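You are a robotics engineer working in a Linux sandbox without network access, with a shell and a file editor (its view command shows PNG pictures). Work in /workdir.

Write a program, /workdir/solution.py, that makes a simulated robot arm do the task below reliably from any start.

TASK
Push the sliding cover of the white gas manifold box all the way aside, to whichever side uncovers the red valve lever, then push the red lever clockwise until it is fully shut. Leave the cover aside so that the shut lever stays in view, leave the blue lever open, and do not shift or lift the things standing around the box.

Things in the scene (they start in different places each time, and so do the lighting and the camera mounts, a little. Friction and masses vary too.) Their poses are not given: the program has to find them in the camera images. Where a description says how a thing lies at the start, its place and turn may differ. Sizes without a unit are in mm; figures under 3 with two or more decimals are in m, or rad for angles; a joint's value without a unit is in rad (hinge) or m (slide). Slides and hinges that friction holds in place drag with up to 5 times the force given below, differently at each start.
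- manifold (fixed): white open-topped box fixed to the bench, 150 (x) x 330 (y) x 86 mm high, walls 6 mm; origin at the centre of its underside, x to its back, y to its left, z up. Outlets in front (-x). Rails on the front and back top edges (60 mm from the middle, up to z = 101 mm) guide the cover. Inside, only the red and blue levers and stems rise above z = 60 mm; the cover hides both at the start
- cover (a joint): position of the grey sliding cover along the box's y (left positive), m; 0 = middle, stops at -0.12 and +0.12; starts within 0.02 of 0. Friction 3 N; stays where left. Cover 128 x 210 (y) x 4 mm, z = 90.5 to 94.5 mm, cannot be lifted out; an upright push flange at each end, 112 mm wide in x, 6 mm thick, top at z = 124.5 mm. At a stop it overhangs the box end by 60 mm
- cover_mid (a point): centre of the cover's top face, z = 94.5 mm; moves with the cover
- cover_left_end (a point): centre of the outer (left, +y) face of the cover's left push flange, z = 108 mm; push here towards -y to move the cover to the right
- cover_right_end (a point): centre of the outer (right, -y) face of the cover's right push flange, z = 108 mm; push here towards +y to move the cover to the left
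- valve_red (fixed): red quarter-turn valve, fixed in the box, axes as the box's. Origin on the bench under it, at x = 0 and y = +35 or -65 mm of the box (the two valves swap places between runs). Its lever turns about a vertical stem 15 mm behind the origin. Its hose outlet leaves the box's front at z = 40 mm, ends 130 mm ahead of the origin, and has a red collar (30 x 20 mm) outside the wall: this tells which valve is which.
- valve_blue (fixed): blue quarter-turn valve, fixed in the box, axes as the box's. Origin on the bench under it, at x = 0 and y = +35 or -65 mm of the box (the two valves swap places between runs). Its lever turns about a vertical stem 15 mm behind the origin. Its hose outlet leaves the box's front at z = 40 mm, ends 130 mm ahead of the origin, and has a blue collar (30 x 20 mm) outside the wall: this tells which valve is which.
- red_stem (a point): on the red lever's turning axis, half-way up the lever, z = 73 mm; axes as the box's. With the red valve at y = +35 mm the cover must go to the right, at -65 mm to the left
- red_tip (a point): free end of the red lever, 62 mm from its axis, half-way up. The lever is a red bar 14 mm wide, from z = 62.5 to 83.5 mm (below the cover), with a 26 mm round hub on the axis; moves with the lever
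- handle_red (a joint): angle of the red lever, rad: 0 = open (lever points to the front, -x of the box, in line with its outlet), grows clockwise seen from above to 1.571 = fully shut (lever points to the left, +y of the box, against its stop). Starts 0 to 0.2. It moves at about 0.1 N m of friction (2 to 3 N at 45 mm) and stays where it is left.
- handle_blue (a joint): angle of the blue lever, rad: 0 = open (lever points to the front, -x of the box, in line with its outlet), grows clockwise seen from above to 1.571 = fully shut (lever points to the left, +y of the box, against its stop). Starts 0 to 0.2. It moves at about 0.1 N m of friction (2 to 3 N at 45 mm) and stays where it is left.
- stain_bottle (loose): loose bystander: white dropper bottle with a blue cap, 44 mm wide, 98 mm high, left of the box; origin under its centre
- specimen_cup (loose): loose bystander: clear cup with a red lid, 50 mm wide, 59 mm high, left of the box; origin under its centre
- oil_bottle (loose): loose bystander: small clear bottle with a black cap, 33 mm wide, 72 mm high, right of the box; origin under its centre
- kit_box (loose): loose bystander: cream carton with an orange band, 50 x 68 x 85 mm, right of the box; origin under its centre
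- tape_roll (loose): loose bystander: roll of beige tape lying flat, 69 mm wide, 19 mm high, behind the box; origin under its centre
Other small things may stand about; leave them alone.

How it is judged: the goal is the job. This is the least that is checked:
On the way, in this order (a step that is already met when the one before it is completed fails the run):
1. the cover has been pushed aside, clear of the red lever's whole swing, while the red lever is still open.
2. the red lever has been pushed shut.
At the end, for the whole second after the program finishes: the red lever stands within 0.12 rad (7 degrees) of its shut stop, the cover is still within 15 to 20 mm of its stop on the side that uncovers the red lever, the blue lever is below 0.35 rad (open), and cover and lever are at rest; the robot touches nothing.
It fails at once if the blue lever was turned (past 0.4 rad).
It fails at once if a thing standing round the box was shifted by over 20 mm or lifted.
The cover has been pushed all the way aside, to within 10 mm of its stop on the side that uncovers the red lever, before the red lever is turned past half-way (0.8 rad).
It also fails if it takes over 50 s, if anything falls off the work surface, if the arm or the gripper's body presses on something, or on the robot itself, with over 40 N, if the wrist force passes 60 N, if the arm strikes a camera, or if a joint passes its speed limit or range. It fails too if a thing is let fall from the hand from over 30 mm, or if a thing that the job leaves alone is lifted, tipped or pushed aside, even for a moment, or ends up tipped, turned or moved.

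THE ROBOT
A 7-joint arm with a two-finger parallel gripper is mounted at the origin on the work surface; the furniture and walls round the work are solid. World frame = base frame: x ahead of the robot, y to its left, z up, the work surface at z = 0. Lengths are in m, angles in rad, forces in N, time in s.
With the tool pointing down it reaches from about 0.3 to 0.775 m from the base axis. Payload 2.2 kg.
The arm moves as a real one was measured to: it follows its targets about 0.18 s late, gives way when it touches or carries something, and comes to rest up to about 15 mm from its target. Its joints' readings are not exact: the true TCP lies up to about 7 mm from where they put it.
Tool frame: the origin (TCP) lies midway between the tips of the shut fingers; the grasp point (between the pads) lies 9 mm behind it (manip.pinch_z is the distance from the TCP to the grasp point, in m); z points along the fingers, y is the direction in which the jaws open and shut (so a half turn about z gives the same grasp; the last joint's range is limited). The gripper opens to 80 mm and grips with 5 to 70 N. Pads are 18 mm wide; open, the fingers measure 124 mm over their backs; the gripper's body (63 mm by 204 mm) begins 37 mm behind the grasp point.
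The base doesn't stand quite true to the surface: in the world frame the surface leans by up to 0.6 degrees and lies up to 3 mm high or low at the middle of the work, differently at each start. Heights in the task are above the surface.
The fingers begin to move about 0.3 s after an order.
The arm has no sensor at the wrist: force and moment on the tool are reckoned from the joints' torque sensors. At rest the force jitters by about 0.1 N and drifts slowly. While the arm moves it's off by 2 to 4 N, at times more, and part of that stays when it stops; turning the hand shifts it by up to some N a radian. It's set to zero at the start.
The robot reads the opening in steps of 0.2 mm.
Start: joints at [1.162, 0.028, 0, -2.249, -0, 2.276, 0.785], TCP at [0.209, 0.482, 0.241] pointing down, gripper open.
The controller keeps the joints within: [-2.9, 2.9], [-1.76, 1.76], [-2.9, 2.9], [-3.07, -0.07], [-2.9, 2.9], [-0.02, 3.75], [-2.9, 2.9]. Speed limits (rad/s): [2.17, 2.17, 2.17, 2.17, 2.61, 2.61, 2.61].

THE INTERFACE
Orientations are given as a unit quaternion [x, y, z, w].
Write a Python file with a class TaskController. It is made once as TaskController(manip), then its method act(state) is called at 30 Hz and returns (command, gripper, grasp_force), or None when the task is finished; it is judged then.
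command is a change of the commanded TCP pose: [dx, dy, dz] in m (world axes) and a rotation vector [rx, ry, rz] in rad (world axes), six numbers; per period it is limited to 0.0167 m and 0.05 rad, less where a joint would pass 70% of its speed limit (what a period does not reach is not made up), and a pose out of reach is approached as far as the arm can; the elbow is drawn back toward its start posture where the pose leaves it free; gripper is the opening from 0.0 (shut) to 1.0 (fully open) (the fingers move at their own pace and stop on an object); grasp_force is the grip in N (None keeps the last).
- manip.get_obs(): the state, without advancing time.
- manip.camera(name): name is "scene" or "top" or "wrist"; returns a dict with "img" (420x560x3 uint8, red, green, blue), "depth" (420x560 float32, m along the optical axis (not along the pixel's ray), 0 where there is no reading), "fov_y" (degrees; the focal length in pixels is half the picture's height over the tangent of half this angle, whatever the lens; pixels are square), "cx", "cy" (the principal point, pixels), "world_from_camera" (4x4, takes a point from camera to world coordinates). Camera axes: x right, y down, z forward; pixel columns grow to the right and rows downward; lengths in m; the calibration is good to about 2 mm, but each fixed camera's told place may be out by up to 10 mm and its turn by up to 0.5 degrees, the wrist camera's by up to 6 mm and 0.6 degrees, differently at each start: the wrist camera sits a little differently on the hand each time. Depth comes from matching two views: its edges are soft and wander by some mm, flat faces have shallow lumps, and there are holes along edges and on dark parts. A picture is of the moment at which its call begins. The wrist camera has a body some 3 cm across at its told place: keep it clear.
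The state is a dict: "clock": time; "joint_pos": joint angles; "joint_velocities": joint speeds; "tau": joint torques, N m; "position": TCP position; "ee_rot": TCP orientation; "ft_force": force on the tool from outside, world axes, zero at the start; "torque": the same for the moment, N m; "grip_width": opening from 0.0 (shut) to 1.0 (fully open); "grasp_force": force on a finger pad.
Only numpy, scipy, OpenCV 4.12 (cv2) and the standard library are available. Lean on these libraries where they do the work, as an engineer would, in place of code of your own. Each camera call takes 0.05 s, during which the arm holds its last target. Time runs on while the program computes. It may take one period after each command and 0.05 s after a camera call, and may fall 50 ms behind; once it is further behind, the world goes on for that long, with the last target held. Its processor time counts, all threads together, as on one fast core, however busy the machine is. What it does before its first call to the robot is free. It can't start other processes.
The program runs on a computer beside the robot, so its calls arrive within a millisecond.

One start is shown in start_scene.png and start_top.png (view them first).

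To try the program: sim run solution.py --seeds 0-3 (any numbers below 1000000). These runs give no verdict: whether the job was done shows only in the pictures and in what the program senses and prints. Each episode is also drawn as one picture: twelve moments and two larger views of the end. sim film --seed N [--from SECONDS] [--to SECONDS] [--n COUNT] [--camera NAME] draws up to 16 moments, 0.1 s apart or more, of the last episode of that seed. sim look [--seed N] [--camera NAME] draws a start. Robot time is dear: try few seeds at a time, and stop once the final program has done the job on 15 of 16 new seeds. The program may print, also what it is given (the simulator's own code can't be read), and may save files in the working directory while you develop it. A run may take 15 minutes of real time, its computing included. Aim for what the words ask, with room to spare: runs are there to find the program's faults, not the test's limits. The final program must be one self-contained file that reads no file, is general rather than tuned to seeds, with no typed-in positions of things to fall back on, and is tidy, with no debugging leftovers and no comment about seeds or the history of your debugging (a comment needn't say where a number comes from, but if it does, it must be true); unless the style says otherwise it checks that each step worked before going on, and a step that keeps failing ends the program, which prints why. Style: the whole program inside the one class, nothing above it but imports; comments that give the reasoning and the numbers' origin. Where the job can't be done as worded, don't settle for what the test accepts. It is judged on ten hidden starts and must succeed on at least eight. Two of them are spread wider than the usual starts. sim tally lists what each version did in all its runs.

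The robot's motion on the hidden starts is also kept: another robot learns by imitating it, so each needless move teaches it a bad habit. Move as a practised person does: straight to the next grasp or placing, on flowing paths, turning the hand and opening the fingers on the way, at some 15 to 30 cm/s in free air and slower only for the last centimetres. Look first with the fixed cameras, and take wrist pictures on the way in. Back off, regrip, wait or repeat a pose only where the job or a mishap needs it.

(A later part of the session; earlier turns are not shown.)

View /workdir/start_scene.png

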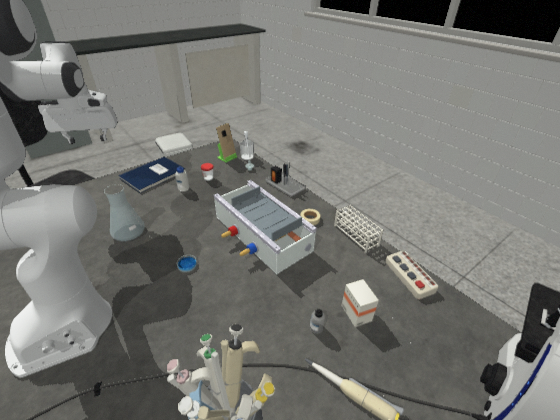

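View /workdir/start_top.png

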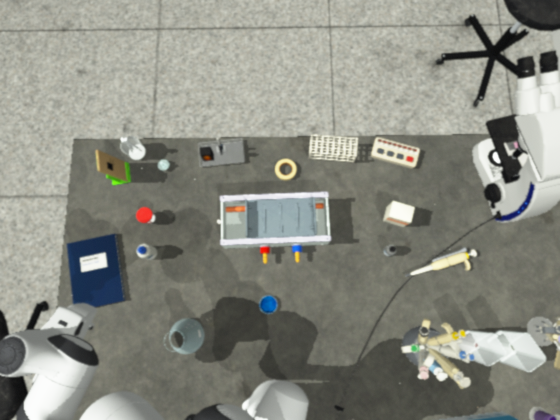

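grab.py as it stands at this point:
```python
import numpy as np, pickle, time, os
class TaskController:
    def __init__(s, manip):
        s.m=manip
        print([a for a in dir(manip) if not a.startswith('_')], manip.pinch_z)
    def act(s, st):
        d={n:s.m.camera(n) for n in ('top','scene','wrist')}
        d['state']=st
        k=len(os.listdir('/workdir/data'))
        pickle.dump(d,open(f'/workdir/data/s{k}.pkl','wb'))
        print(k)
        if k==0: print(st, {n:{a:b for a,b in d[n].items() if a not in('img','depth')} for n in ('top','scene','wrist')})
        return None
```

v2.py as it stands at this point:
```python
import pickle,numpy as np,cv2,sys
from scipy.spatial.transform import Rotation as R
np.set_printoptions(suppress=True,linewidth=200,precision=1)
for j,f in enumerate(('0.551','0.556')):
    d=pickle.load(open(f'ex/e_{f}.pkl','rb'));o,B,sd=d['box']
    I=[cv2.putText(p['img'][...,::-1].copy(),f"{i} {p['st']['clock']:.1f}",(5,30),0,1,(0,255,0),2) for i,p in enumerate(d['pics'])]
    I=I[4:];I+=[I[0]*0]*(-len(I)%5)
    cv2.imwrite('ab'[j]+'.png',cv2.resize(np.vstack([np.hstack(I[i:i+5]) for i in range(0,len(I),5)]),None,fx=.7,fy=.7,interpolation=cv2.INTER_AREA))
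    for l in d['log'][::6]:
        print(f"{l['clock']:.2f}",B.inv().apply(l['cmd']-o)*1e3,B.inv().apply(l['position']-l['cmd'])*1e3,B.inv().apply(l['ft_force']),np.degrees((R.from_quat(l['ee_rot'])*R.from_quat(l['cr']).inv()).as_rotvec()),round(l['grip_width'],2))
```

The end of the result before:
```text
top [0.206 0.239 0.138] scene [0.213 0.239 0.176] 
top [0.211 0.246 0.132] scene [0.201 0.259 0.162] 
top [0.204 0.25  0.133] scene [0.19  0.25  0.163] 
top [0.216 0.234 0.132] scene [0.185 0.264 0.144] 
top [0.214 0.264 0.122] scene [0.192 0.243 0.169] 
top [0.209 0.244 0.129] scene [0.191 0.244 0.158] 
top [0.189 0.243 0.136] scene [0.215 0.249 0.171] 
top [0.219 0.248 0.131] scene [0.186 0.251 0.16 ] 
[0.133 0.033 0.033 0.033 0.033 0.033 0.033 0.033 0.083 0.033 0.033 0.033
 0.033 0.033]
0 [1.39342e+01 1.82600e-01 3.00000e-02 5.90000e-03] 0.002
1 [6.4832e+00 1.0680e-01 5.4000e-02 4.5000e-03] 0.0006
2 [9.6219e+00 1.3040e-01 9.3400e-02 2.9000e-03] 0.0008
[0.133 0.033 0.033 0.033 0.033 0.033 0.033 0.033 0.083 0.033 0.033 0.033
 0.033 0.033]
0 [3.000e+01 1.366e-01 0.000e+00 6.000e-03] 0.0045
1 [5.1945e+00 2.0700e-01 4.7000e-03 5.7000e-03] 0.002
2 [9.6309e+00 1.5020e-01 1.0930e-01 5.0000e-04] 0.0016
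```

```bash
cd /workdir; cat > solution.py <<'E'
import cv2
import numpy as np
from scipy.interpolate import BSpline
from scipy.spatial.transform import Rotation


class TaskController:
    """Slides the manifold's cover aside, then pushes the red lever shut.

    Both pushes are made with the shut fingertips and one hand orientation. A
    fixed camera finds the box; wrist pictures taken on the way in refine it.
    Each push ends when the stop is felt, and is then checked in a picture.

    Lengths are in m. Unless called "world", points are in the box's frame:
    x to its back, y to its left, z up from the bench. `side` is +1 when the
    red valve is the left one (the cover goes right) and -1 otherwise.
    """

    # The manifold, from the task description.
    STEM_X = 0.015
    VALVE_Y = {+1: 0.035, -1: -0.065}
    COVER_HALF = 0.105
    COVER_TRAVEL = 0.120
    COVER_TOP = 0.0945
    FLANGE_TOP = 0.1245
    FLANGE_WIDTH = 0.112
    FLANGE_THICKNESS = 0.006
    COLLAR_WIDTH = 0.030
    LEVER_TOP = 0.0835
    LEVER_LENGTH = 0.062
    LEVER_HALF_WIDTH = 0.007
    HUB_RADIUS = 0.013
    SHUT = np.pi / 2

    # Half the size of the shut fingertips along the box's x (measured in wrist
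    # pictures) and y (the pads are 18 mm wide).
    TIP_HALF = np.array([0.013, 0.009])
    # With the tips at the lever, the gripper's body is lower than the flange's
    # top. Leaning away from the flange clears it; leaning much further would
    # bring the body's other edge down on the rails.
    LEAN = np.radians(10)
    # The cover is pushed just above the rails (101 mm), in line with the place
    # where the tips go down to the lever.
    PUSH_X = -0.025
    PUSH_Z = 0.107
    # The tips overlap the lever by 12 mm and stay 12 mm above the valve.
    LEVER_Z = 0.072
    # The fingers widen to +-24 mm at rail height (measured in wrist pictures),
    # so this keeps them 7 mm from the front rail's edge at x = -60 mm.
    FRONT_X = -0.029
    # Farther out the lever turns more easily; this leaves 14 mm to its end.
    LEVER_RADIUS = 0.048
    # Travel stays at about the start height, above everything on the way.
    TRAVEL_Z = 0.235
    LOOK_Z = 0.180

    # The paths run on past the stops, so that a stop is felt, not assumed.
    OVERRUN = 0.015
    # Well inside what the task allows (10 mm and 0.12 rad).
    COVER_TOLERANCE = 0.006
    LEVER_TOLERANCE = 0.07
    # Friction is at most some 16 N; the task's limits are 40 and 60 N.
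    MAX_FORCE = 32.0
    TRIES = 3

    # The arm follows 0.18 s late (task description). It was measured to give
    # 2.5 mm per N and to stick up to 10 mm off target, so a PID loop is closed
    # round it, with gains low enough for its natural frequency of 6 rad/s.
    LAG = 0.18
    KP, KI, KD = 0.8, 3.0, 0.06
    MAX_TRIM = 0.08
    MAX_STEP = 0.0166
    MAX_TURN = 0.04
    ACCELERATION = 0.6
    GRIP_FORCE = 40.0

    def __init__(self, manip):
        self.manip = manip
        self.state = None
        self.steps = self._job()

    def act(self, state):
        self.state = state
        command = next(self.steps, None)
        return None if command is None else (command, 0.0, self.GRIP_FORCE)

    # ------------------------------------------------------------------ the job

    def _job(self):
        self.target = np.array(self.state["position"], float)
        self.target_rot = Rotation.from_quat(self.state["ee_rot"])
        self.trim = np.zeros(3)
        self.mount_error = None
        self.lever_seen = False

        if not (self._find_box("top") or self._find_box("scene")):
            print("Giving up: neither fixed camera shows the box and its collars.")
            return
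        # The jaws lie along the box's x, which turns the body's narrow side to
        # the flange. The wrist camera is to the left, the smaller turn from the start.
        upright = Rotation.from_matrix([[0, 1, 0], [1, 0, 0], [0, 0, -1]])
        self.hand_rot = self.axes * Rotation.from_rotvec([-self.side * self.LEAN, 0, 0]) * upright

        for _ in range(self.TRIES):
            fault = None
            if not self._cover_is_aside():
                fault = yield from self._push_cover()
            if fault is None and not self._lever_is_shut():
                fault = yield from self._push_lever()
            yield from self._withdraw()
            if not self._look_inside():
                fault = fault or "the red lever is not in view"
            elif not self._cover_is_aside():
                fault = fault or "the cover is short of its stop"
            elif not self._lever_is_shut():
                fault = fault or "the red lever is short of its stop"
            else:
                print(f"Done: cover at {self.cover * 1e3:.0f} mm, red lever at {self.lever:.2f} rad.")
                return
            print(f"Not done: {fault}.")
        print(f"Giving up after {self.TRIES} tries: {fault}.")

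    def _cover_is_aside(self):
        return -self.side * self.cover > self.COVER_TRAVEL - self.COVER_TOLERANCE

    def _lever_is_shut(self):
        return self.lever > self.SHUT - self.LEVER_TOLERANCE

    def _push_cover(self):
        """One stroke down behind the flange and on to the stop. Returns a fault or None."""
        side, x, z = self.side, self.PUSH_X, self.PUSH_Z
        reach = side * (self.COVER_HALF + self.TIP_HALF[1])
        stop = reach - side * self.COVER_TRAVEL

        def route():
            touch = self.cover + reach
            return [(x, touch + side * 0.050, self.TRAVEL_Z, 0.30),
                    (x, touch + side * 0.030, z, 0.10),
                    (x, touch, z, 0.06),
                    (x, 0.7 * touch + 0.3 * stop, z, 0.15),
                    (x, 0.2 * touch + 0.8 * stop, z, 0.12),
                    (x, stop, z, 0.03),
                    (x, stop - side * self.OVERRUN, z, 0.03)]

        push = self.axes.apply([0, -side, 0])
        seen, next_look = False, 0.0
        for command in self._follow(route, linger=0.8):
            tip = self._tip()
            # This close, the flange has come out from behind the fingers.
            near = np.linalg.norm(tip[:2] - route()[0][:2]) < 0.065
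            if not seen and near and self.state["clock"] > next_look:
                seen = self._look_at_cover()
                next_look = self.state["clock"] + 0.15
            if not seen and tip[2] < self.FLANGE_TOP + 0.035:
                return "the cover's flange was not seen on the way in"
            if self._overloaded():
                return "something blocked the push on the cover"
            if seen and side * (tip[1] - stop) < 0.008 and self._stalled(push):
                self.cover = -side * self.COVER_TRAVEL
                return None
            yield command
        return "the cover's stop was not felt"

    def _push_lever(self):
        """One stroke down beside the lever and round to its stop. Returns a fault or None."""
        # The left valve's lever has only 43 mm of room between it and the flange.
        gap = 0.008 if self.side > 0 else 0.014
        start = self._tip()
        stop = self._against_lever(self.SHUT)

        def route():
            z = self.LEVER_Z
            entry = self._against_lever(self.lever, gap)
            # A long way back is made as an arch, from which the lever is seen early.
            arch = max(start[2], self.PUSH_Z + 0.3 * np.linalg.norm(entry - start[:2]))
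            swing = np.linspace(self.lever, self.SHUT, 7)
            speeds = (0.04, 0.07, 0.08, 0.08, 0.08, 0.06, 0.03)
            return [(*entry, arch, 0.20), (*entry, z, 0.06),
                    *[(*self._against_lever(a), z, v) for a, v in zip(swing, speeds)],
                    (stop[0] + self.OVERRUN, stop[1], z, 0.03)]

        push = self.axes.apply([1, 0, 0])
        seen, next_look, angle = self.lever_seen, 0.0, None
        for command in self._follow(route, linger=0.8):
            tip = self._tip()
            near = np.linalg.norm(tip[:2] - route()[0][:2]) < 0.028
            if not seen and near and self.state["clock"] > next_look:
                seen = self._look_inside()
                next_look = self.state["clock"] + 0.1
            if not self._cover_is_aside():
                return "the cover is short of its stop"
            if not seen and tip[2] < self.LEVER_TOP + 0.012:
                return "the red lever was not seen on the way in"
            if self._overloaded():
                return "something blocked the push on the lever"
            if tip[2] < self.LEVER_TOP:
                # The trim holds the lever's drag, so it has to turn with the lever.
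                dx, dy = tip[:2] + self.TIP_HALF - (self.STEM_X, self.VALVE_Y[self.side])
                last, angle = angle, np.arctan2(dy, -dx)
                if last is not None:
                    self.trim = Rotation.from_rotvec([0, 0, last - angle]).apply(self.trim)
                if tip[0] > stop[0] - 0.008 and self._stalled(push):
                    return None
            yield command
        return "the lever's stop was not felt"

    def _against_lever(self, angle, gap=0.0):
        """Where the TCP is (x, y) when the tips' leading corner is `gap` from the lever."""
        along = np.array([-np.cos(angle), np.sin(angle)])
        across = np.array([np.sin(angle), np.cos(angle)])
        base = ((self.STEM_X, self.VALVE_Y[self.side]) - self.TIP_HALF
                - (self.LEVER_HALF_WIDTH + gap) * across)
        room = (base[0] - self.FRONT_X) / max(np.cos(angle), 1e-3)
        return base + min(self.LEVER_RADIUS, room) * along

    def _withdraw(self):
        """Eases off, rises out of the box and ends where lever and flange are in view."""
        x, y, z = self._tip()
        load = self.axes.inv().apply(self.target - self.state["position"])[:2]
        x, y = (x, y) - 0.008 * load / max(np.linalg.norm(load), 0.01)
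        top = max(z, self.LOOK_Z)
        yield from self._follow(lambda: [(x, y, z + 0.01, 0.12), (x, y, top - 0.01, 0.25),
                                         (self.PUSH_X, self.VALVE_Y[self.side], top, 0.20)],
                                linger=self.LAG)

    # ------------------------------------------------------------------- motion

    def _follow(self, route, linger):
        """Yields the commands for a smooth path from where the tips are.

        route() gives the control points (x, y, z, speed) of a quadratic spline.
        It is asked anew each period, and changes are blended in, so a picture
        taken on the way bends the rest of the path. The end is held `linger` s.
        """
        here = np.array(self.state["position"], float)

        def control_points():
            return np.vstack([here, self.origin + self.axes.apply(np.array(route())[:, :3])])

        points = control_points()
        count = len(points)
        basis = BSpline(np.r_[0, 0, np.linspace(0, 1, count - 1), 1, 1], np.eye(count), 2)
        speeds = np.array(route())[:, 3]
        grid = np.linspace(0, 1, 300)
        times = self._timing(basis(grid) @ points, basis(grid) @ np.r_[speeds[0], speeds])
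        # The hand has turned by the time it is over the second control point.
        turn_time = np.interp(1 / (count - 2), grid, times)
        first_rot = self.target_rot
        turn = (self.hand_rot * first_rot.inv()).as_rotvec()

        # The sideways lead that the last push built up is let go gradually.
        lead = self.target - here
        self.trim = lead * (0, 0, 1)
        slack = lead - self.trim
        self.track = []
        begun = self.state["clock"] - 1 / 30
        clocks, wanted = [begun], [here]
        last_error = np.zeros(3)
        while self.state["clock"] - begun < times[-1] + linger:
            now, position = self.state["clock"], np.array(self.state["position"], float)
            t, dt = now - begun, now - clocks[-1]
            points += (control_points() - points) * (1 - np.exp(-dt / 0.15))
            clocks.append(now)
            wanted.append(basis(np.interp(t, times, grid)) @ points)

            due = np.array([np.interp(now - self.LAG, clocks, axis) for axis in np.transpose(wanted)])
            error = due - position
            self.trim = self._limit(self.trim + self.KI * error * dt, self.MAX_TRIM)
            goal = (wanted[-1] + self.trim + slack * np.exp(-t / 0.1)
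                    + self.KP * error + self.KD * (error - last_error) / dt)
            last_error = error
            step = self._limit(goal - self.target, self.MAX_STEP)

            share = min(t / turn_time, 1.0)
            rot = Rotation.from_rotvec(share ** 2 * (3 - 2 * share) * turn) * first_rot
            twist = self._limit((rot * self.target_rot.inv()).as_rotvec(), self.MAX_TURN)

            self.track.append((position, self.target))
            previous = self.target, self.target_rot
            try:
                self.target = self.target + step
                self.target_rot = Rotation.from_rotvec(twist) * self.target_rot
                yield np.r_[step, twist]
            except GeneratorExit:
                self.target, self.target_rot = previous
                raise

    def _timing(self, path, speed):
        """Time at each sample of a path, from rest to rest, within the acceleration limit."""
        chords = np.diff(path, axis=0)
        ds = np.linalg.norm(chords, axis=1) + 1e-9
        bend = np.linalg.norm(np.diff(chords / ds[:, None], axis=0), axis=1) / ds[1:] + 1e-9
        squared = np.minimum(speed ** 2, np.r_[0, self.ACCELERATION / bend, 0])
        gain = 2 * self.ACCELERATION * np.r_[0, np.cumsum(ds)]
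        squared = np.minimum.accumulate(squared - gain) + gain
        squared = np.minimum.accumulate((squared + gain)[::-1])[::-1] - gain
        speed = np.sqrt(np.maximum(squared, 1e-8))
        return np.r_[0, np.cumsum(2 * ds / (speed[1:] + speed[:-1]))]

    def _stalled(self, push):
        """Whether the target has gone on 12 mm (5 N more) along `push`, and the tips under 1 mm."""
        position, target = np.transpose(np.array(self.track) @ push)
        return np.any((position[-1] - position < 0.001) & (target[-1] - target > 0.012))

    def _overloaded(self):
        return np.linalg.norm(self.state["ft_force"]) > self.MAX_FORCE

    def _tip(self):
        return self.axes.inv().apply(self.state["position"] - self.origin)

    @staticmethod
    def _limit(vector, length):
        return vector * min(1.0, length / max(np.linalg.norm(vector), 1e-12))

    # ------------------------------------------------------------ fixed cameras

    def _find_box(self, camera):
        """Finds the box, the cover's position and the red valve's side, to 1 or 2 cm."""
        points, colours = self._cloud(self.manip.camera(camera))
        reachable = (points[:, 0] > 0.2) & (np.hypot(points[:, 0], points[:, 1]) < 0.95)
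        points, colours = points[reachable], colours[reachable]

        # Heights are taken from the bench as this camera sees it, which removes
        # the camera's error in height and tilt.
        low = points[np.abs(points[:, 2]) < 0.05][::10]
        terms = np.c_[low[:, :2], np.ones(len(low))]
        plane = np.array([0, 0, np.median(low[:, 2])])
        for band in (0.015, 0.008, 0.005):
            flat = np.abs(terms @ plane - low[:, 2]) < band
            plane = np.linalg.lstsq(terms[flat], low[flat, 2], rcond=None)[0]
        points[:, 2] -= points[:, :2] @ plane[:2] + plane[2]

        # In a plan of all that is as high as the cover, only the cover holds a 100 mm disc.
        cell = 0.004
        level = points[np.abs(points[:, 2] - self.COVER_TOP - 0.01) < 0.03, :2]
        plan = np.zeros((500, 500), np.uint8)
        plan[tuple(np.round((level + 1) / cell).astype(int).T)] = 1
        plan = cv2.morphologyEx(plan, cv2.MORPH_CLOSE, np.ones((3, 3), np.uint8))
        disc = cv2.getStructuringElement(cv2.MORPH_ELLIPSE, (25, 25))
        count, labels, stats, _ = cv2.connectedComponentsWithStats(
            cv2.morphologyEx(plan, cv2.MORPH_OPEN, disc))
        cells = np.argwhere(plan) * cell - 1

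        for label in 1 + np.argsort(-stats[1:count, cv2.CC_STAT_AREA]):
            middle, axis = self._long_axis(np.argwhere(labels == label) * cell - 1)
            # The rails, being longer than the cover, give a better direction.
            for _ in range(2):
                offset = cells - middle
                box = (np.abs(offset @ axis) < 0.19) & (np.abs(offset @ (axis[1], -axis[0])) < 0.09)
                axis = self._long_axis(cells[box])[1]
            for left in (axis, -axis):
                axes = Rotation.from_rotvec([0, 0, np.arctan2(-left[0], left[1])])
                local = axes.inv().apply(points - (*middle, 0))
                red, blue = (self._collar(local, colours, channel) for channel in (0, 2))
                if min(len(red), len(blue)) < 8:
                    continue
                red, blue = np.median(red), np.median(blue)
                if abs(abs(red - blue) - (self.VALVE_Y[+1] - self.VALVE_Y[-1])) > 0.02:
                    continue
                self.side = 1 if red > blue else -1
                self.cover = (sum(self.VALVE_Y.values()) - red - blue) / 2
                self.lever = 0.0
                self.axes = axes
                self.origin = (*middle, 0) - axes.apply([0, self.cover, 0])
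                return True
        return False

    # ------------------------------------------------------------- wrist camera

    def _look_at_cover(self):
        """Corrects the box's place and the cover's position from the flange and the red collar."""
        view = self._wrist_view()
        if view is None:
            return False
        points, colours, eye = view
        flange = self._flange(points, eye)
        collar = self._collar(points, colours, 0)
        if flange is None or len(collar) < 30:
            return False
        face, front, back, top = flange
        edges = np.percentile(collar, [2, 98])
        shift = np.array([(front + back) / 2, edges.mean() - self.VALVE_Y[self.side],
                          top - self.FLANGE_TOP])
        # A part that is partly hidden would give a false middle.
        if (abs(back - front - self.FLANGE_WIDTH) > 0.012 or abs(shift[2]) > 0.018
                or abs(np.ptp(edges) - self.COLLAR_WIDTH) > 0.010):
            return False
        self.origin = self.origin + self.axes.apply(shift)
        self.cover = face - shift[1] - self.side * self.COVER_HALF
        return True

    def _look_inside(self):
        """Corrects the box's place from the red lever, and measures lever and cover."""
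        view = self._wrist_view()
        if view is None:
            return False
        points, colours, eye = view
        stem = np.array([self.STEM_X, self.VALVE_Y[self.side]])
        flange = self._flange(points, eye)
        if flange is None:
            return False
        self.cover = flange[0] - self.side * self.COVER_HALF

        # The height leaves out the collar and the copper pipe, which are also reddish.
        red = points[self._coloured(colours, 0) & (np.abs(points[:, 2] - self.LEVER_TOP) < 0.018)
                     & (np.linalg.norm(points[:, :2] - stem, axis=1) < 0.085)]
        if len(red) < 100:
            return False
        top = np.percentile(red[:, 2], 90)
        # One point per square mm, so that the side facing the camera does not outweigh the top.
        outline = np.unique(np.round(red[red[:, 2] > top - 0.003, :2], 3), axis=0)
        middle, along = self._long_axis(outline)
        # Throughout its swing the lever points to the front or to the left.
        along = along * np.sign(along[1] - along[0])
        ends = np.percentile((outline - middle) @ along, [0.5, 99.5])
        if abs(np.ptp(ends) - self.LEVER_LENGTH - self.HUB_RADIUS) > 0.008:
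            return False
        axis = middle + along * (ends.mean() - (self.LEVER_LENGTH - self.HUB_RADIUS) / 2)
        shift = np.array([*(axis - stem), top - self.LEVER_TOP])
        self.origin = self.origin + self.axes.apply(shift)
        self.cover -= shift[1]
        self.lever = min(np.arctan2(along[1], -along[0]), np.pi)
        self.lever_seen = True
        return True

    def _wrist_view(self):
        """Points, their colours and the camera's place, in the box's frame, without the hand."""
        state = self.manip.get_obs()
        picture = self.manip.camera("wrist")
        # Soft depth edges trail false points between near and far things.
        depth = picture["depth"]
        step = cv2.morphologyEx(np.where(depth > 0, depth, cv2.dilate(depth, None)),
                                cv2.MORPH_GRADIENT, np.ones((3, 3), np.uint8))
        points, colours = self._cloud(picture, step < 0.03 * depth, stride=2)
        hand = Rotation.from_quat(state["ee_rot"])
        tool = hand.inv().apply(points - state["position"])
        if self.mount_error is None and state["grip_width"] < 0.03:
            self.mount_error = self._fingertips(tool)
        if self.mount_error is None:
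            return None
        x, y, z = (tool - self.mount_error).T
        fingers = (np.abs(x) < 0.014) & (np.abs(y) < 0.030) & (z < 0.005)
        body = (np.abs(x) < 0.035) & (z < -0.035)
        keep = ~(fingers | body)
        origin = self.origin + hand.apply(self.mount_error)
        to_box = self.axes.inv()
        return (to_box.apply(points[keep] - origin), colours[keep],
                to_box.apply(picture["world_from_camera"][:3, 3] - origin))

    def _fingertips(self, tool):
        """Where the wrist camera sees the TCP, in the tool's frame: the error of its mount.

        Taking this off makes every wrist measurement relative to the real tips.
        """
        tips = tool[(np.abs(tool[:, :2]) < 0.022).all(axis=1) & (np.abs(tool[:, 2] + 0.005) < 0.017)]
        if len(tips) < 100:
            return None
        # The camera faces the tips' side, a flat face at x = +9 mm that ends at z = 0.
        side = np.percentile(tips[:, 0], 70)
        face = tips[np.abs(tips[:, 0] - side) < 0.002]
        end = np.percentile(face[:, 2], 99)
        edges = np.percentile(face[face[:, 2] > end - 0.01, 1], [2, 98])
        return np.array([side - self.TIP_HALF[1], edges.mean(), end])

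    def _flange(self, points, eye):
        """The pushed flange's outer face (y), its two ends (x) and its top (z), or None."""
        x, y, z = points.T
        # The other flange never comes nearer than 85 mm to the middle.
        high = points[(np.abs(x) < 0.085) & (np.abs(self.side * y - 0.055) < 0.105)
                      & (np.abs(z - self.FLANGE_TOP) < 0.02)]
        if len(high) < 50:
            return None
        top = np.sort(high[:, 2])[-20]
        upper = high[high[:, 2] > top - 0.012]
        line = np.median(upper[:, 1])
        upper = upper[np.abs(upper[:, 1] - line) < 0.008]
        if len(upper) < 30:
            return None
        # From straight above, most points lie on the top edge; from 30 mm or
        # more to one side, on the face that is turned to the camera.
        middle = line - self.FLANGE_THICKNESS / 2 * np.clip((eye[1] - line) / 0.03, -1, 1)
        return (middle + self.side * self.FLANGE_THICKNESS / 2,
                *np.percentile(upper[:, 0], [1, 99]), top)

    # ----------------------------------------------------------- shared by both

    @staticmethod
    def _cloud(picture, keep=True, stride=1):
        """World points and colours of the pixels that have a depth reading."""
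        depth = picture["depth"]
        rows, columns = stride * np.array(np.nonzero(((depth > 0) & keep)[::stride, ::stride]))
        focal = depth.shape[0] / 2 / np.tan(np.radians(picture["fov_y"]) / 2)
        rays = np.c_[(columns - picture["cx"]) / focal, (rows - picture["cy"]) / focal,
                     np.ones(len(rows))]
        pose = picture["world_from_camera"]
        points = (rays * depth[rows, columns, None]) @ pose[:3, :3].T + pose[:3, 3]
        return points, picture["img"][rows, columns]

    def _collar(self, points, colours, channel):
        """The y of the red (channel 0) or blue (2) points in front of the box at collar height."""
        x, y, z = points.T
        return y[self._coloured(colours, channel) & (np.abs(x + 0.088) < 0.035)
                 & (np.abs(y + 0.015) < 0.11) & (np.abs(z - 0.048) < 0.022)]

    @staticmethod
    def _coloured(colours, channel):
        """Which colours are mainly of one channel; a ratio holds in light and in shadow."""
        others = np.maximum(colours[:, channel - 1], colours[:, channel - 2])
        return colours[:, channel] > 1.7 * others + 10

    @staticmethod
    def _long_axis(points):
        """Centroid and direction of the greatest spread of points in a plane."""
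        return points.mean(axis=0), np.linalg.eigh(np.cov(points.T))[1][:, 1]
E
python3 - <<'E'
s=open('/workdir/solution.py').read()
a=s.index("            previous = self.target, self.target_rot");b=s.index("    def _timing")
s=s[:a]+"            yield np.r_[step, twist]\n\n"+s[b:]
s=s.replace("""        return None if command is None else (command, 0.0, self.GRIP_FORCE)
""","""        if command is None:
            return None
        # Commands are changes, so the commanded pose is kept here.
        self.target = self.target + command[:3]
        self.target_rot = Rotation.from_rotvec(command[3:]) * self.target_rot
        return command, 0.0, self.GRIP_FORCE
""").replace("min(np.arctan2(along[1], -along[0]), np.pi)","np.arctan2(along[1], -along[0])")
open('/workdir/solution.py','w').write(s)
E
cat > off.py <<'E'
import pickle,numpy as np,time
from solution import TaskController as T
np.set_printoptions(suppress=True,linewidth=200,precision=1)
class M:
    def camera(s,n): return s.c[n]
    def get_obs(s): return s.c['wrist']['st']
m=M()
for k in range(8):
    m.c=pickle.load(open(f'data/s{k}.pkl','rb'))
    for n in('top','scene'):
        t=T(m);t0=time.time();ok=t._find_box(n)
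        print(k,n,ok and (t.origin*1e3,round(t.axes.as_rotvec(degrees=True)[2],1),t.side,round(t.cover*1e3)),round(time.time()-t0,3))
for f in('0.551','0.556'):
    d=pickle.load(open(f'ex/e_{f}.pkl','rb'))
    for i,p in enumerate(d['pics'][:-1]):
        m.c=dict(top=d['top'],wrist=p);t=T(m);t._find_box('top');t.mount_error=None;t.state=p['st'];o=t.origin;tip=t._tip()
        t0=time.time();a=t._look_at_cover();dt=time.time()-t0;r=f"{a} {t.axes.inv().apply(t.origin-o)*1e3} {t.cover*1e3:.1f}";t.origin=o
        b=t._look_inside()
        print(i,tip*1e3,None if t.mount_error is None else t.mount_error*1e3,r,'|',b,t.axes.inv().apply(t.origin-o)*1e3,round(t.cover*1e3,1),round(t.lever,3),round(dt,3))
E
OMP_NUM_THREADS=1 python3 off.py
```

```text
0 top (array([513.6,  -5.3,   0. ]), np.float64(-15.5), -1, -16) 0.084
0 scene (array([504., -15.,   0.]), np.float64(-14.7), -1, -2) 0.069
1 top (array([560.3,  55.2,   0. ]), np.float64(-12.4), -1, 14) 0.081
1 scene (array([546.4,  55.1,   0. ]), np.float64(-11.0), -1, 31) 0.058
2 top (array([562.7, -44.3,   0. ]), np.float64(12.6), -1, 9) 0.066
2 scene (array([574.6, -69.4,   0. ]), np.float64(9.6), -1, 26) 0.053
3 top (array([554.3,   4.7,   0. ]), np.float64(2.6), -1, 5) 0.059
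3 scene (array([549.8,   6.8,   0. ]), np.float64(1.2), -1, 20) 0.048
4 top (array([552.2, -29.7,   0. ]), np.float64(-13.1), -1, 14) 0.085
4 scene (array([550.6, -38.1,   0. ]), np.float64(-14.4), -1, 23) 0.061
5 top (array([548.7, 104.6,   0. ]), np.float64(-7.7), 1, 25) 0.067
5 scene (array([554.3, 109.9,   0. ]), np.float64(-3.0), 1, 42) 0.057
6 top (array([ 635.4, -122.8,    0. ]), np.float64(-2.2), 1, 16) 0.071
6 scene (array([ 638. , -120.4,    0. ]), np.float64(-0.6), 1, 24) 0.063
7 top (array([551.8, 131.1,   0. ]), np.float64(-8.4), -1, 0) 0.064
7 scene (array([547.3, 129.9,   0. ]), np.float64(-7.6), -1, 19) 0.052
0 [-387.2  328.7  242. ] None False [0. 0. 0.] 24.9 | False [0. 0. 0.] 24.9 0.0 0.009
1 [-385.8  328.3  242. ] None False [0. 0. 0.] 24.9 | False [0. 0. 0.] 24.9 0.0 0.008
2 [-358.2  317.2  241.1] None False [0. 0. 0.] 24.9 | False [0. 0. 0.] 24.9 0.0 0.007
3 [-302.7  288.1  238.3] None False [0. 0. 0.] 24.9 | False [0. 0. 0.] 24.9 0.0 0.007
4 [-235.1  251.2  233.6] [ 3.1  1.3 -2.9] False [0. 0. 0.] 24.9 | False [0. 0. 0.] 24.9 0.0 0.014
5 [-162.5  216.2  229.6] [ 3.1  1.2 -3. ] False [0. 0. 0.] 24.9 | False [0. 0. 0.] 20.7 0.0 0.018
6 [-96.7 185.2 225.5] [ 3.1  1.2 -3. ] False [0. 0. 0.] 24.9 | False [0. 0. 0.] 20.2 0.0 0.013
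7 [-48.5 163.5 221.8] [ 3.1  1.1 -3. ] False [0. 0. 0.] 24.9 | False [0. 0. 0.] 19.5 0.0 0.012
8 [-26.4 156.5 220.1] [ 3.1  1.1 -2.9] False [0. 0. 0.] 24.9 | False [0. 0. 0.] 19.2 0.0 0.013
9 [-26.9 155.6 214.8] [ 3.1  1.3 -2.8] False [0. 0. 0.] 24.9 | False [0. 0. 0.] 19.3 0.0 0.013
10 [-22.6 157.7 170.2] [ 3.2  1.1 -2.9] False [0. 0. 0.] 24.9 | False [0. 0. 0.] 20.0 0.0 0.013
11 [-20.7 157.8 120.4] [ 3.1  1.  -3. ] False [0. 0. 0.] 24.9 | False [0. 0. 0.] 21.4 0.0 0.015
12 [-20.5 157.7 109.6] [ 3.1  1.3 -2.6] False [0. 0. 0.] 24.9 | False [0. 0. 0.] 21.6 0.0 0.012
13 [-16.2 148.2 107. ] [ 3.   1.4 -3.1] False [0. 0. 0.] 24.9 | False [0. 0. 0.] 21.4 0.0 0.013
14 [-14.4 128.8 104.2] [ 2.8  1.2 -2.9] False [0. 0. 0.] 24.9 | False [0. 0. 0.] 16.5 0.0 0.013
15 [-13.3  67.8 103.6] [ 2.9  1.2 -2.9] False [0. 0. 0.] 24.9 | False [0. 0. 0.] -44.5 0.0 0.012
16 [-12.4  15.6 103. ] [ 2.8  1.2 -2.8] False [0. 0. 0.] 24.9 | True [ 5.8  3.9 -0.9] -100.5 0.147 0.013
17 [-12.   -2.7 102.8] [ 2.9  1.1 -3. ] False [0. 0. 0.] 24.9 | True [ 5.4  3.5 -1. ] -118.5 0.15 0.012
18 [-12.1  -2.7 102.8] [ 2.9  1.1 -3. ] False [0. 0. 0.] 24.9 | True [ 5.6  3.8 -1. ] -118.8 0.146 0.012
19 [-14.8   0.2 104.1] [ 2.9  1.2 -2.7] False [0. 0. 0.] 24.9 | True [ 5.4  4.  -0.5] -118.8 0.148 0.012
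20 [-24.7  21.5 106.4] [ 3.2  1.2 -2.8] False [0. 0. 0.] 24.9 | True [ 5.4  4.8 -0.4] -120.0 0.135 0.016
21 [-27.1  26.2 106.5] [ 3.1  1.2 -2.9] False [0. 0. 0.] 24.9 | True [ 5.3  4.3 -0.5] -119.7 0.153 0.017
0 [-450.4  420.7  242. ] None False [0. 0. 0.] 14.5 | False [0. 0. 0.] 14.5 0.0 0.007
1 [-449.4  420.5  242. ] None False [0. 0. 0.] 14.5 | False [0. 0. 0.] 14.5 0.0 0.007
2 [-429.5  404.3  237.6] None False [0. 0. 0.] 14.5 | False [0. 0. 0.] 14.5 0.0 0.008
3 [-387.4  356.   236.6] None False [0. 0. 0.] 14.5 | False [0. 0. 0.] 14.5 0.0 0.007
4 [-331.4  285.9  234.5] [ 0.5 -0.4 -1.5] False [0. 0. 0.] 14.5 | False [0. 0. 0.] 14.5 0.0 0.013
5 [-268.3  201.9  232. ] [ 0.5 -0.3 -1.5] False [0. 0. 0.] 14.5 | False [0. 0. 0.] 14.5 0.0 0.012
6 [-205.6  113.6  229.1] [ 0.6 -0.2 -1.3] False [0. 0. 0.] 14.5 | False [0. 0. 0.] 101.8 0.0 0.013
7 [-155.    27.4  227.4] [ 0.6 -0.2 -1.1] False [0. 0. 0.] 14.5 | False [0. 0. 0.] 11.1 0.0 0.015
8 [-101.7  -44.8  226.6] [ 0.5 -0.2 -1.4] True [13.2 -2.9  3.3] 11.9 | False [0. 0. 0.] 9.0 0.0 0.014
9 [ -57.3 -102.1  224.2] [ 0.6 -0.2 -1.5] True [14.8 -7.1  1.9] 13.1 | False [0. 0. 0.] 5.9 0.0 0.013
10 [ -28.8 -139.9  222.2] [ 0.6 -0.2 -1.2] True [14.1 -8.6  1. ] 14.4 | False [0. 0. 0.] 5.8 0.0 0.013
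11 [ -18.9 -146.4  219.1] [ 0.5 -0.3 -1.2] True [14.7 -9.3  1. ] 15.4 | False [0. 0. 0.] 6.1 0.0 0.013
12 [ -19.3 -145.9  214.9] [ 0.6  0.  -1.5] True [14.  -9.   0.7] 15.4 | False [0. 0. 0.] 6.4 0.0 0.015
13 [ -15.4 -146.5  171.9] [ 0.6 -0.3 -1.3] True [14.3 -8.3  0.7] 15.9 | False [0. 0. 0.] 7.6 0.0 0.013
14 [ -14.9 -147.   121. ] [ 0.5 -0.2 -0.9] False [0. 0. 0.] 14.5 | False [0. 0. 0.] 9.0 0.0 0.014
15 [ -14.  -146.3  108.4] [ 0.6 -0.  -1.1] False [0. 0. 0.] 14.5 | False [0. 0. 0.] 9.2 0.0 0.013
16 [ -11.1 -134.   107.4] [ 0.5 -0.1 -0.9] False [0. 0. 0.] 14.5 | False [0. 0. 0.] 8.9 0.0 0.014
17 [  -9.3 -103.3  105.6] [ 8.3  2.7 11.3] False [0. 0. 0.] 14.5 | False [0. 0. 0.] 0.8 0.0 0.014
18 [ -9.6 -48.  105.6] [8.2 0.  3.1] False [0. 0. 0.] 14.5 | True [16.4 -5.   4.8] 62.8 0.101 0.015
19 [-10.1   1.1 105.8] [ 8.1 -0.2  4.4] False [0. 0. 0.] 14.5 | False [0. 0. 0.] 107.0 0.0 0.013
20 [-10.1   5.2 105.7] [ 7.9  0.4 11.7] False [0. 0. 0.] 14.5 | False [0. 0. 0.] 110.0 0.0 0.015
21 [-10.    4.7 105.8] [8.2 0.3 4.8] False [0. 0. 0.] 14.5 | False [0. 0. 0.] 110.5 0.0 0.014
22 [-11.7 -17.3 104.7] [ 0.6 -0.2 -1.3] False [0. 0. 0.] 14.5 | False [0. 0. 0.] 117.9 0.0 0.014
23 [-15.6 -76.2 107. ] [ 0.6 -0.3 -1. ] False [0. 0. 0.] 14.5 | True [15.  -1.   1.6] 119.7 0.175 0.012
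24 [-17.  -87.1 107.5] [ 0.5 -0.2 -1.2] False [0. 0. 0.] 14.5 | True [14.  -1.3  1.3] 118.6 0.178 0.012
```

```bash
cd /workdir; cat > off2.py <<'E'
import pickle,numpy as np,time
from solution import TaskController as T
np.set_printoptions(suppress=True,linewidth=200,precision=1)
class M:
    def camera(s,n): return s.c[n]
    def get_obs(s): return s.c['wrist']['st']
m=M()
for f,I in(('0.551',range(5,12)),('0.556',range(7,14))):
    d=pickle.load(open(f'ex/e_{f}.pkl','rb'))
    for i in I:
        p=d['pics'][i]
        m.c=dict(top=d['top'],wrist=p);t=T(m);t._find_box('top');t.mount_error=None;t.state=p['st'];tip=t._tip()
        P,C,e=t._wrist_view();fl=t._flange(P,e);c=t._collar(P,C,0)
        low=P[(abs(P[:,2])<.015)&((abs(P[:,0])>.1)|(abs(P[:,1])>.19))][::5];A=np.c_[low[:,:2],np.ones(len(low))];w=np.array([0,0,np.median(low[:,2])])
        for b in(.01,.005,.003):
            k=abs(A@w-low[:,2])<b;w=np.linalg.lstsq(A[k],low[k,2],rcond=None)[0]
        rail=P[(abs(P[:,0])<.095)&(abs(P[:,2]-.095)<.02)&(abs(P[:,1])<.2)]
        print(i,tip*1e3,np.array(fl)*1e3,len(c),len(c) and np.percentile(c,[2,50,98])*1e3,np.degrees(w[:2]),round(w[2]*1e3,1),np.sort(t.side*rail[:,1])[-10].round(4))
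E
python3 off2.py
```

```text
5 [-162.5  216.2  229.6] [125.7 -49.3  13.3 127. ] 73 [36.4 47.7 52.2] [1.3 0.5] 2.1 0.1686
6 [-96.7 185.2 225.5] [125.2 -48.1  58.2 127.3] 69 [44.4 48.6 51.3] [1.3 0.4] 1.4 0.1681
7 [-48.5 163.5 221.8] [124.5 -46.9  59.1 126.5] 119 [31.3 43.5 50. ] [1.4 0.2] 0.7 0.1674
8 [-26.4 156.5 220.1] [124.2 -46.   58.1 126.3] 76 [31.  42.7 49.6] [1.4 0.2] 0.5 0.1671
9 [-26.9 155.6 214.8] [124.3 -47.1  58.7 126.2] 80 [30.6 43.4 49.9] [1.4 0.2] 0.5 0.1671
10 [-22.6 157.7 170.2] [125.  -47.8  57.5 126.1] 57 [34.1 43.3 49.3] [1.3 0.2] 0.1 0.1681
11 [-20.7 157.8 120.4] [126.4 -24.2  58.1 123.6] 13 [35.9 42.4 47. ] [1.3 0.3] -0.3 0.169
7 [-155.    27.4  227.4] [-93.9 -37.6  18.  128.8] 162 [-74.4 -61.1 -53.5] [ 0.6 -0.8] 4.0 0.0898
8 [-101.7  -44.8  226.6] [-96.  -38.4  64.9 127.8] 160 [-79.1 -66.2 -56.7] [ 0.5 -1. ] 1.6 0.1638
9 [ -57.3 -102.1  224.2] [-99.1 -37.5  67.1 126.4] 153 [-83.9 -70.5 -60.4] [ 0.3 -1.3] -0.5 0.1665
10 [ -28.8 -139.9  222.2] [-99.2 -37.5  65.7 125.5] 163 [-85.  -73.7 -62.2] [ 0.1 -1.4] -1.5 0.169
11 [ -18.9 -146.4  219.1] [-98.9 -38.1  67.4 125.5] 141 [-86.3 -73.9 -62.3] [ 0.1 -1.4] -1.7 0.1688
12 [ -19.3 -145.9  214.9] [-98.6 -38.6  66.5 125.2] 153 [-86.6 -74.4 -61.5] [ 0.1 -1.4] -2.1 0.1685
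13 [ -15.4 -146.5  171.9] [-97.4 -38.4  67.1 125.2] 177 [-85.2 -73.8 -61.4] [ 0.1 -1.4] -1.9 0.1682
```

```bash
cd /workdir; python3 - <<'E'
s=open('solution.py').read()
a=s.index("    def _look_at_cover");b=s.index("    def _look_inside")
s=s[:a]+'''    def _look_at_cover(self):
        """Corrects the box's place and the cover's position from the flange and the rails' ends."""
        view = self._wrist_view()
        if view is None:
            return False
        points, _, eye = view
        flange = self._flange(points, eye)
        if flange is None:
            return False
        face, front, back, top = flange
        shift = np.array([(front + back) / 2, 0.0, top - self.FLANGE_TOP])
        # A partly hidden flange would give a false middle.
        if abs(back - front - self.FLANGE_WIDTH) > 0.016:
            return False
        x, y, z = (points - shift).T
        y = self.side * y
        rails = y[(np.abs(np.abs(x) - self.RAIL_X) < 0.012) & (np.abs(z - self.RAIL_TOP) < 0.007)
                  & (np.abs(y - self.BOX_HALF) < 0.035)]
        if len(rails) < 30:
            return False
        shift[1] = self.side * (np.sort(rails)[-5] - self.BOX_HALF)
        self.origin = self.origin + self.axes.apply(shift)
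        self.cover = face - shift[1] - self.side * self.COVER_HALF
        return True

'''+s[b:]
s=s.replace("    COLLAR_WIDTH = 0.030\n","").replace("    STEM_X = 0.015\n","    BOX_HALF = 0.165\n    RAIL_X = 0.0675\n    RAIL_TOP = 0.101\n    STEM_X = 0.015\n")
a=s.index("    def _collar");b=s.index("    @staticmethod\n    def _coloured")
c=s[a:b];s=s[:a]+s[b:]
s=s.replace("    # ------------------------------------------------------------- wrist camera",c+"    # ------------------------------------------------------------- wrist camera")
s=s.replace("side * (tip[1] - stop) < 0.008","side * (tip[1] - stop) < 0.015")
open('solution.py','w').write(s)
E
cat > hook.py <<'E'

import pickle as _pk
_Base=TaskController
class _M:
    def __init__(s,m): s.m=m; s.pics=[]
    def get_obs(s): return s.m.get_obs()
    def camera(s,n):
        st=s.m.get_obs(); c=s.m.camera(n); s.pics.append(dict(c,st=st,name=n)); return c
class TaskController(_Base):
    def __init__(s,m):
        super().__init__(_M(m)); s.L=[]; np.set_printoptions(suppress=True,precision=1,linewidth=200)
        for n in('_find_box','_look_at_cover','_look_inside'): s.wrap(n)
    def wrap(s,n):
        f=getattr(s,n)
        def g(*a):
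            o=getattr(s,'origin',np.zeros(3)); r=f(*a)
            if n=='_find_box': print('box',s.origin*1e3,'yaw %.1f'%s.axes.as_rotvec(degrees=True)[2],'side',s.side,'cover %.0f'%(s.cover*1e3))
            else: print('%.2f'%s.state['clock'],n,r,'tip',s._tip()*1e3,'shift',s.axes.inv().apply(s.origin-o)*1e3,'cover %.1f lever %.3f'%(s.cover*1e3,s.lever),None if n!='_look_at_cover' or s.mount_error is None else s.mount_error*1e3)
            return r
        setattr(s,n,g)
    def act(s,st):
        r=super().act(st)
        s.L.append(dict(st,cmd=s.target.copy(),trim=s.trim.copy()))
        if r is None:
            f='/workdir/ex/r_%.0f_%.0f.pkl'%(s.origin[0]*1e3,s.origin[1]*1e3);print(f)
            _pk.dump(dict(log=s.L,pics=s.manip.pics,box=(s.origin,s.axes,s.side)),open(f,'wb'))
        return r
E
cat > show.py <<'E'
import pickle,numpy as np,sys
from scipy.spatial.transform import Rotation as R
np.set_printoptions(suppress=True,linewidth=200,precision=1,formatter={'float':'{:6.1f}'.format})
d=pickle.load(open(sys.argv[1],'rb'));o,B,sd=d['box'];L=d['log'];k=int(sys.argv[2]) if len(sys.argv)>2 else 3
for a,l in list(zip(L,L[1:]))[::k]:
    r=B.inv()*R.from_quat(l['ee_rot'])*R.from_matrix([[0,1,0],[1,0,0],[0,0,-1]]).inv()
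    print(f"{l['clock']:5.2f}",B.inv().apply(l['position']-o)*1e3,'v%4.0f'%(np.linalg.norm(l['position']-a['position'])/(l['clock']-a['clock'])*1e3),'lead',B.inv().apply(l['cmd']-l['position'])*1e3,'F',B.inv().apply(l['ft_force']),r.as_rotvec(degrees=True))
E
OMP_NUM_THREADS=1 python3 off.py | grep -E "^(6|7|8|9|10) \["; cat solution.py hook.py > dev.py; sim run dev.py --seeds 4-5
```

```text
6 [-96.7 185.2 225.5] [ 3.1  1.2 -3. ] True [5.  2.8 2.8] 17.4 | False [0. 0. 0.] 20.2 0.0 0.011
7 [-48.5 163.5 221.8] [ 3.1  1.1 -3. ] True [6.1 1.8 2. ] 17.7 | False [0. 0. 0.] 19.5 0.0 0.013
8 [-26.4 156.5 220.1] [ 3.1  1.1 -2.9] True [6.1 1.9 1.8] 17.2 | False [0. 0. 0.] 19.2 0.0 0.012
9 [-26.9 155.6 214.8] [ 3.1  1.3 -2.8] True [5.8 1.6 1.7] 17.7 | False [0. 0. 0.] 19.3 0.0 0.011
10 [-22.6 157.7 170.2] [ 3.2  1.1 -2.9] True [4.9 3.1 1.6] 17.0 | False [0. 0. 0.] 20.0 0.0 0.013
6 [-205.6  113.6  229.1] [ 0.6 -0.2 -1.3] False [0. 0. 0.] 14.5 | False [0. 0. 0.] 101.8 0.0 0.014
7 [-155.    27.4  227.4] [ 0.6 -0.2 -1.1] False [0. 0. 0.] 14.5 | False [0. 0. 0.] 11.1 0.0 0.013
8 [-101.7  -44.8  226.6] [ 0.5 -0.2 -1.4] True [13.2  3.   3.3] 5.9 | False [0. 0. 0.] 9.0 0.0 0.013
9 [ -57.3 -102.1  224.2] [ 0.6 -0.2 -1.5] True [14.8  0.2  1.9] 5.8 | False [0. 0. 0.] 5.9 0.0 0.014
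10 [ -28.8 -139.9  222.2] [ 0.6 -0.2 -1.2] True [14.1 -4.3  1. ] 10.1 | False [0. 0. 0.] 5.8 0.0 0.013
seed 4: ran (9.93 s)
  peaks (forces smoothed over 0.04 s; joint_speed as a share of its limit): {'wrist_N': 14.76, 'joint_speed': 0.42}
  printed:
    box [552.2 -29.7   0. ] yaw -13.1 side -1 cover 14
    2.68 _look_at_cover True tip [ -73.  -102.   201.9] shift [13.9  0.4  2. ] cover 6.4 lever 0.000 [ 0.6 -0.2 -1.3]
    5.40 _look_inside True tip [-24.8 -72.1 122.3] shift [ 1.1 -1.6 -0.4] cover 117.5 lever 0.174 None
    8.58 _look_inside True tip [-26.2 -64.8 181.8] shift [-0.5 -2.5  0.4] cover 118.9 lever 1.566 None
    Done: cover at 119 mm, red lever at 1.57 rad.
    /workdir/ex/r_565_-37.pkl
seed 5: ran (8.87 s)
  peaks (forces smoothed over 0.04 s; joint_speed as a share of its limit): {'wrist_N': 24.99, 'joint_speed': 0.28}
  printed:
    box [548.7 104.6   0. ] yaw -7.7 side 1 cover 25
    1.55 _look_at_cover False tip [-80.4 205.6 213.1] shift [0. 0. 0.] cover 24.9 lever 0.000 [ 3.2  1.5 -3. ]
    1.73 _look_at_cover False tip [-43.8 189.7 198. ] shift [0. 0. 0.] cover 24.9 lever 0.000 [ 3.2  1.5 -3. ]
    1.92 _look_at_cover True tip [-26.9 174.5 176.1] shift [4.8 3.1 1.4] cover 17.5 lever 0.000 [ 3.2  1.5 -3. ]
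    4.40 _look_inside True tip [-23.6  -8.7 110.2] shift [-0.1 -0.  -2.3] cover -121.2 lever 0.148 None
    7.52 _look_inside True tip [-27.5  32.6 181.4] shift [ 1.5 -0.5  1.2] cover -121.4 lever 1.559 None
    Done: cover at -121 mm, red lever at 1.56 rad.
    /workdir/ex/r_555_106.pkl
seed 4 drawn, picture: /workdir/pics/film_12_4.png
seed 5 drawn, picture: /workdir/pics/film_12_5.png
2 run
```

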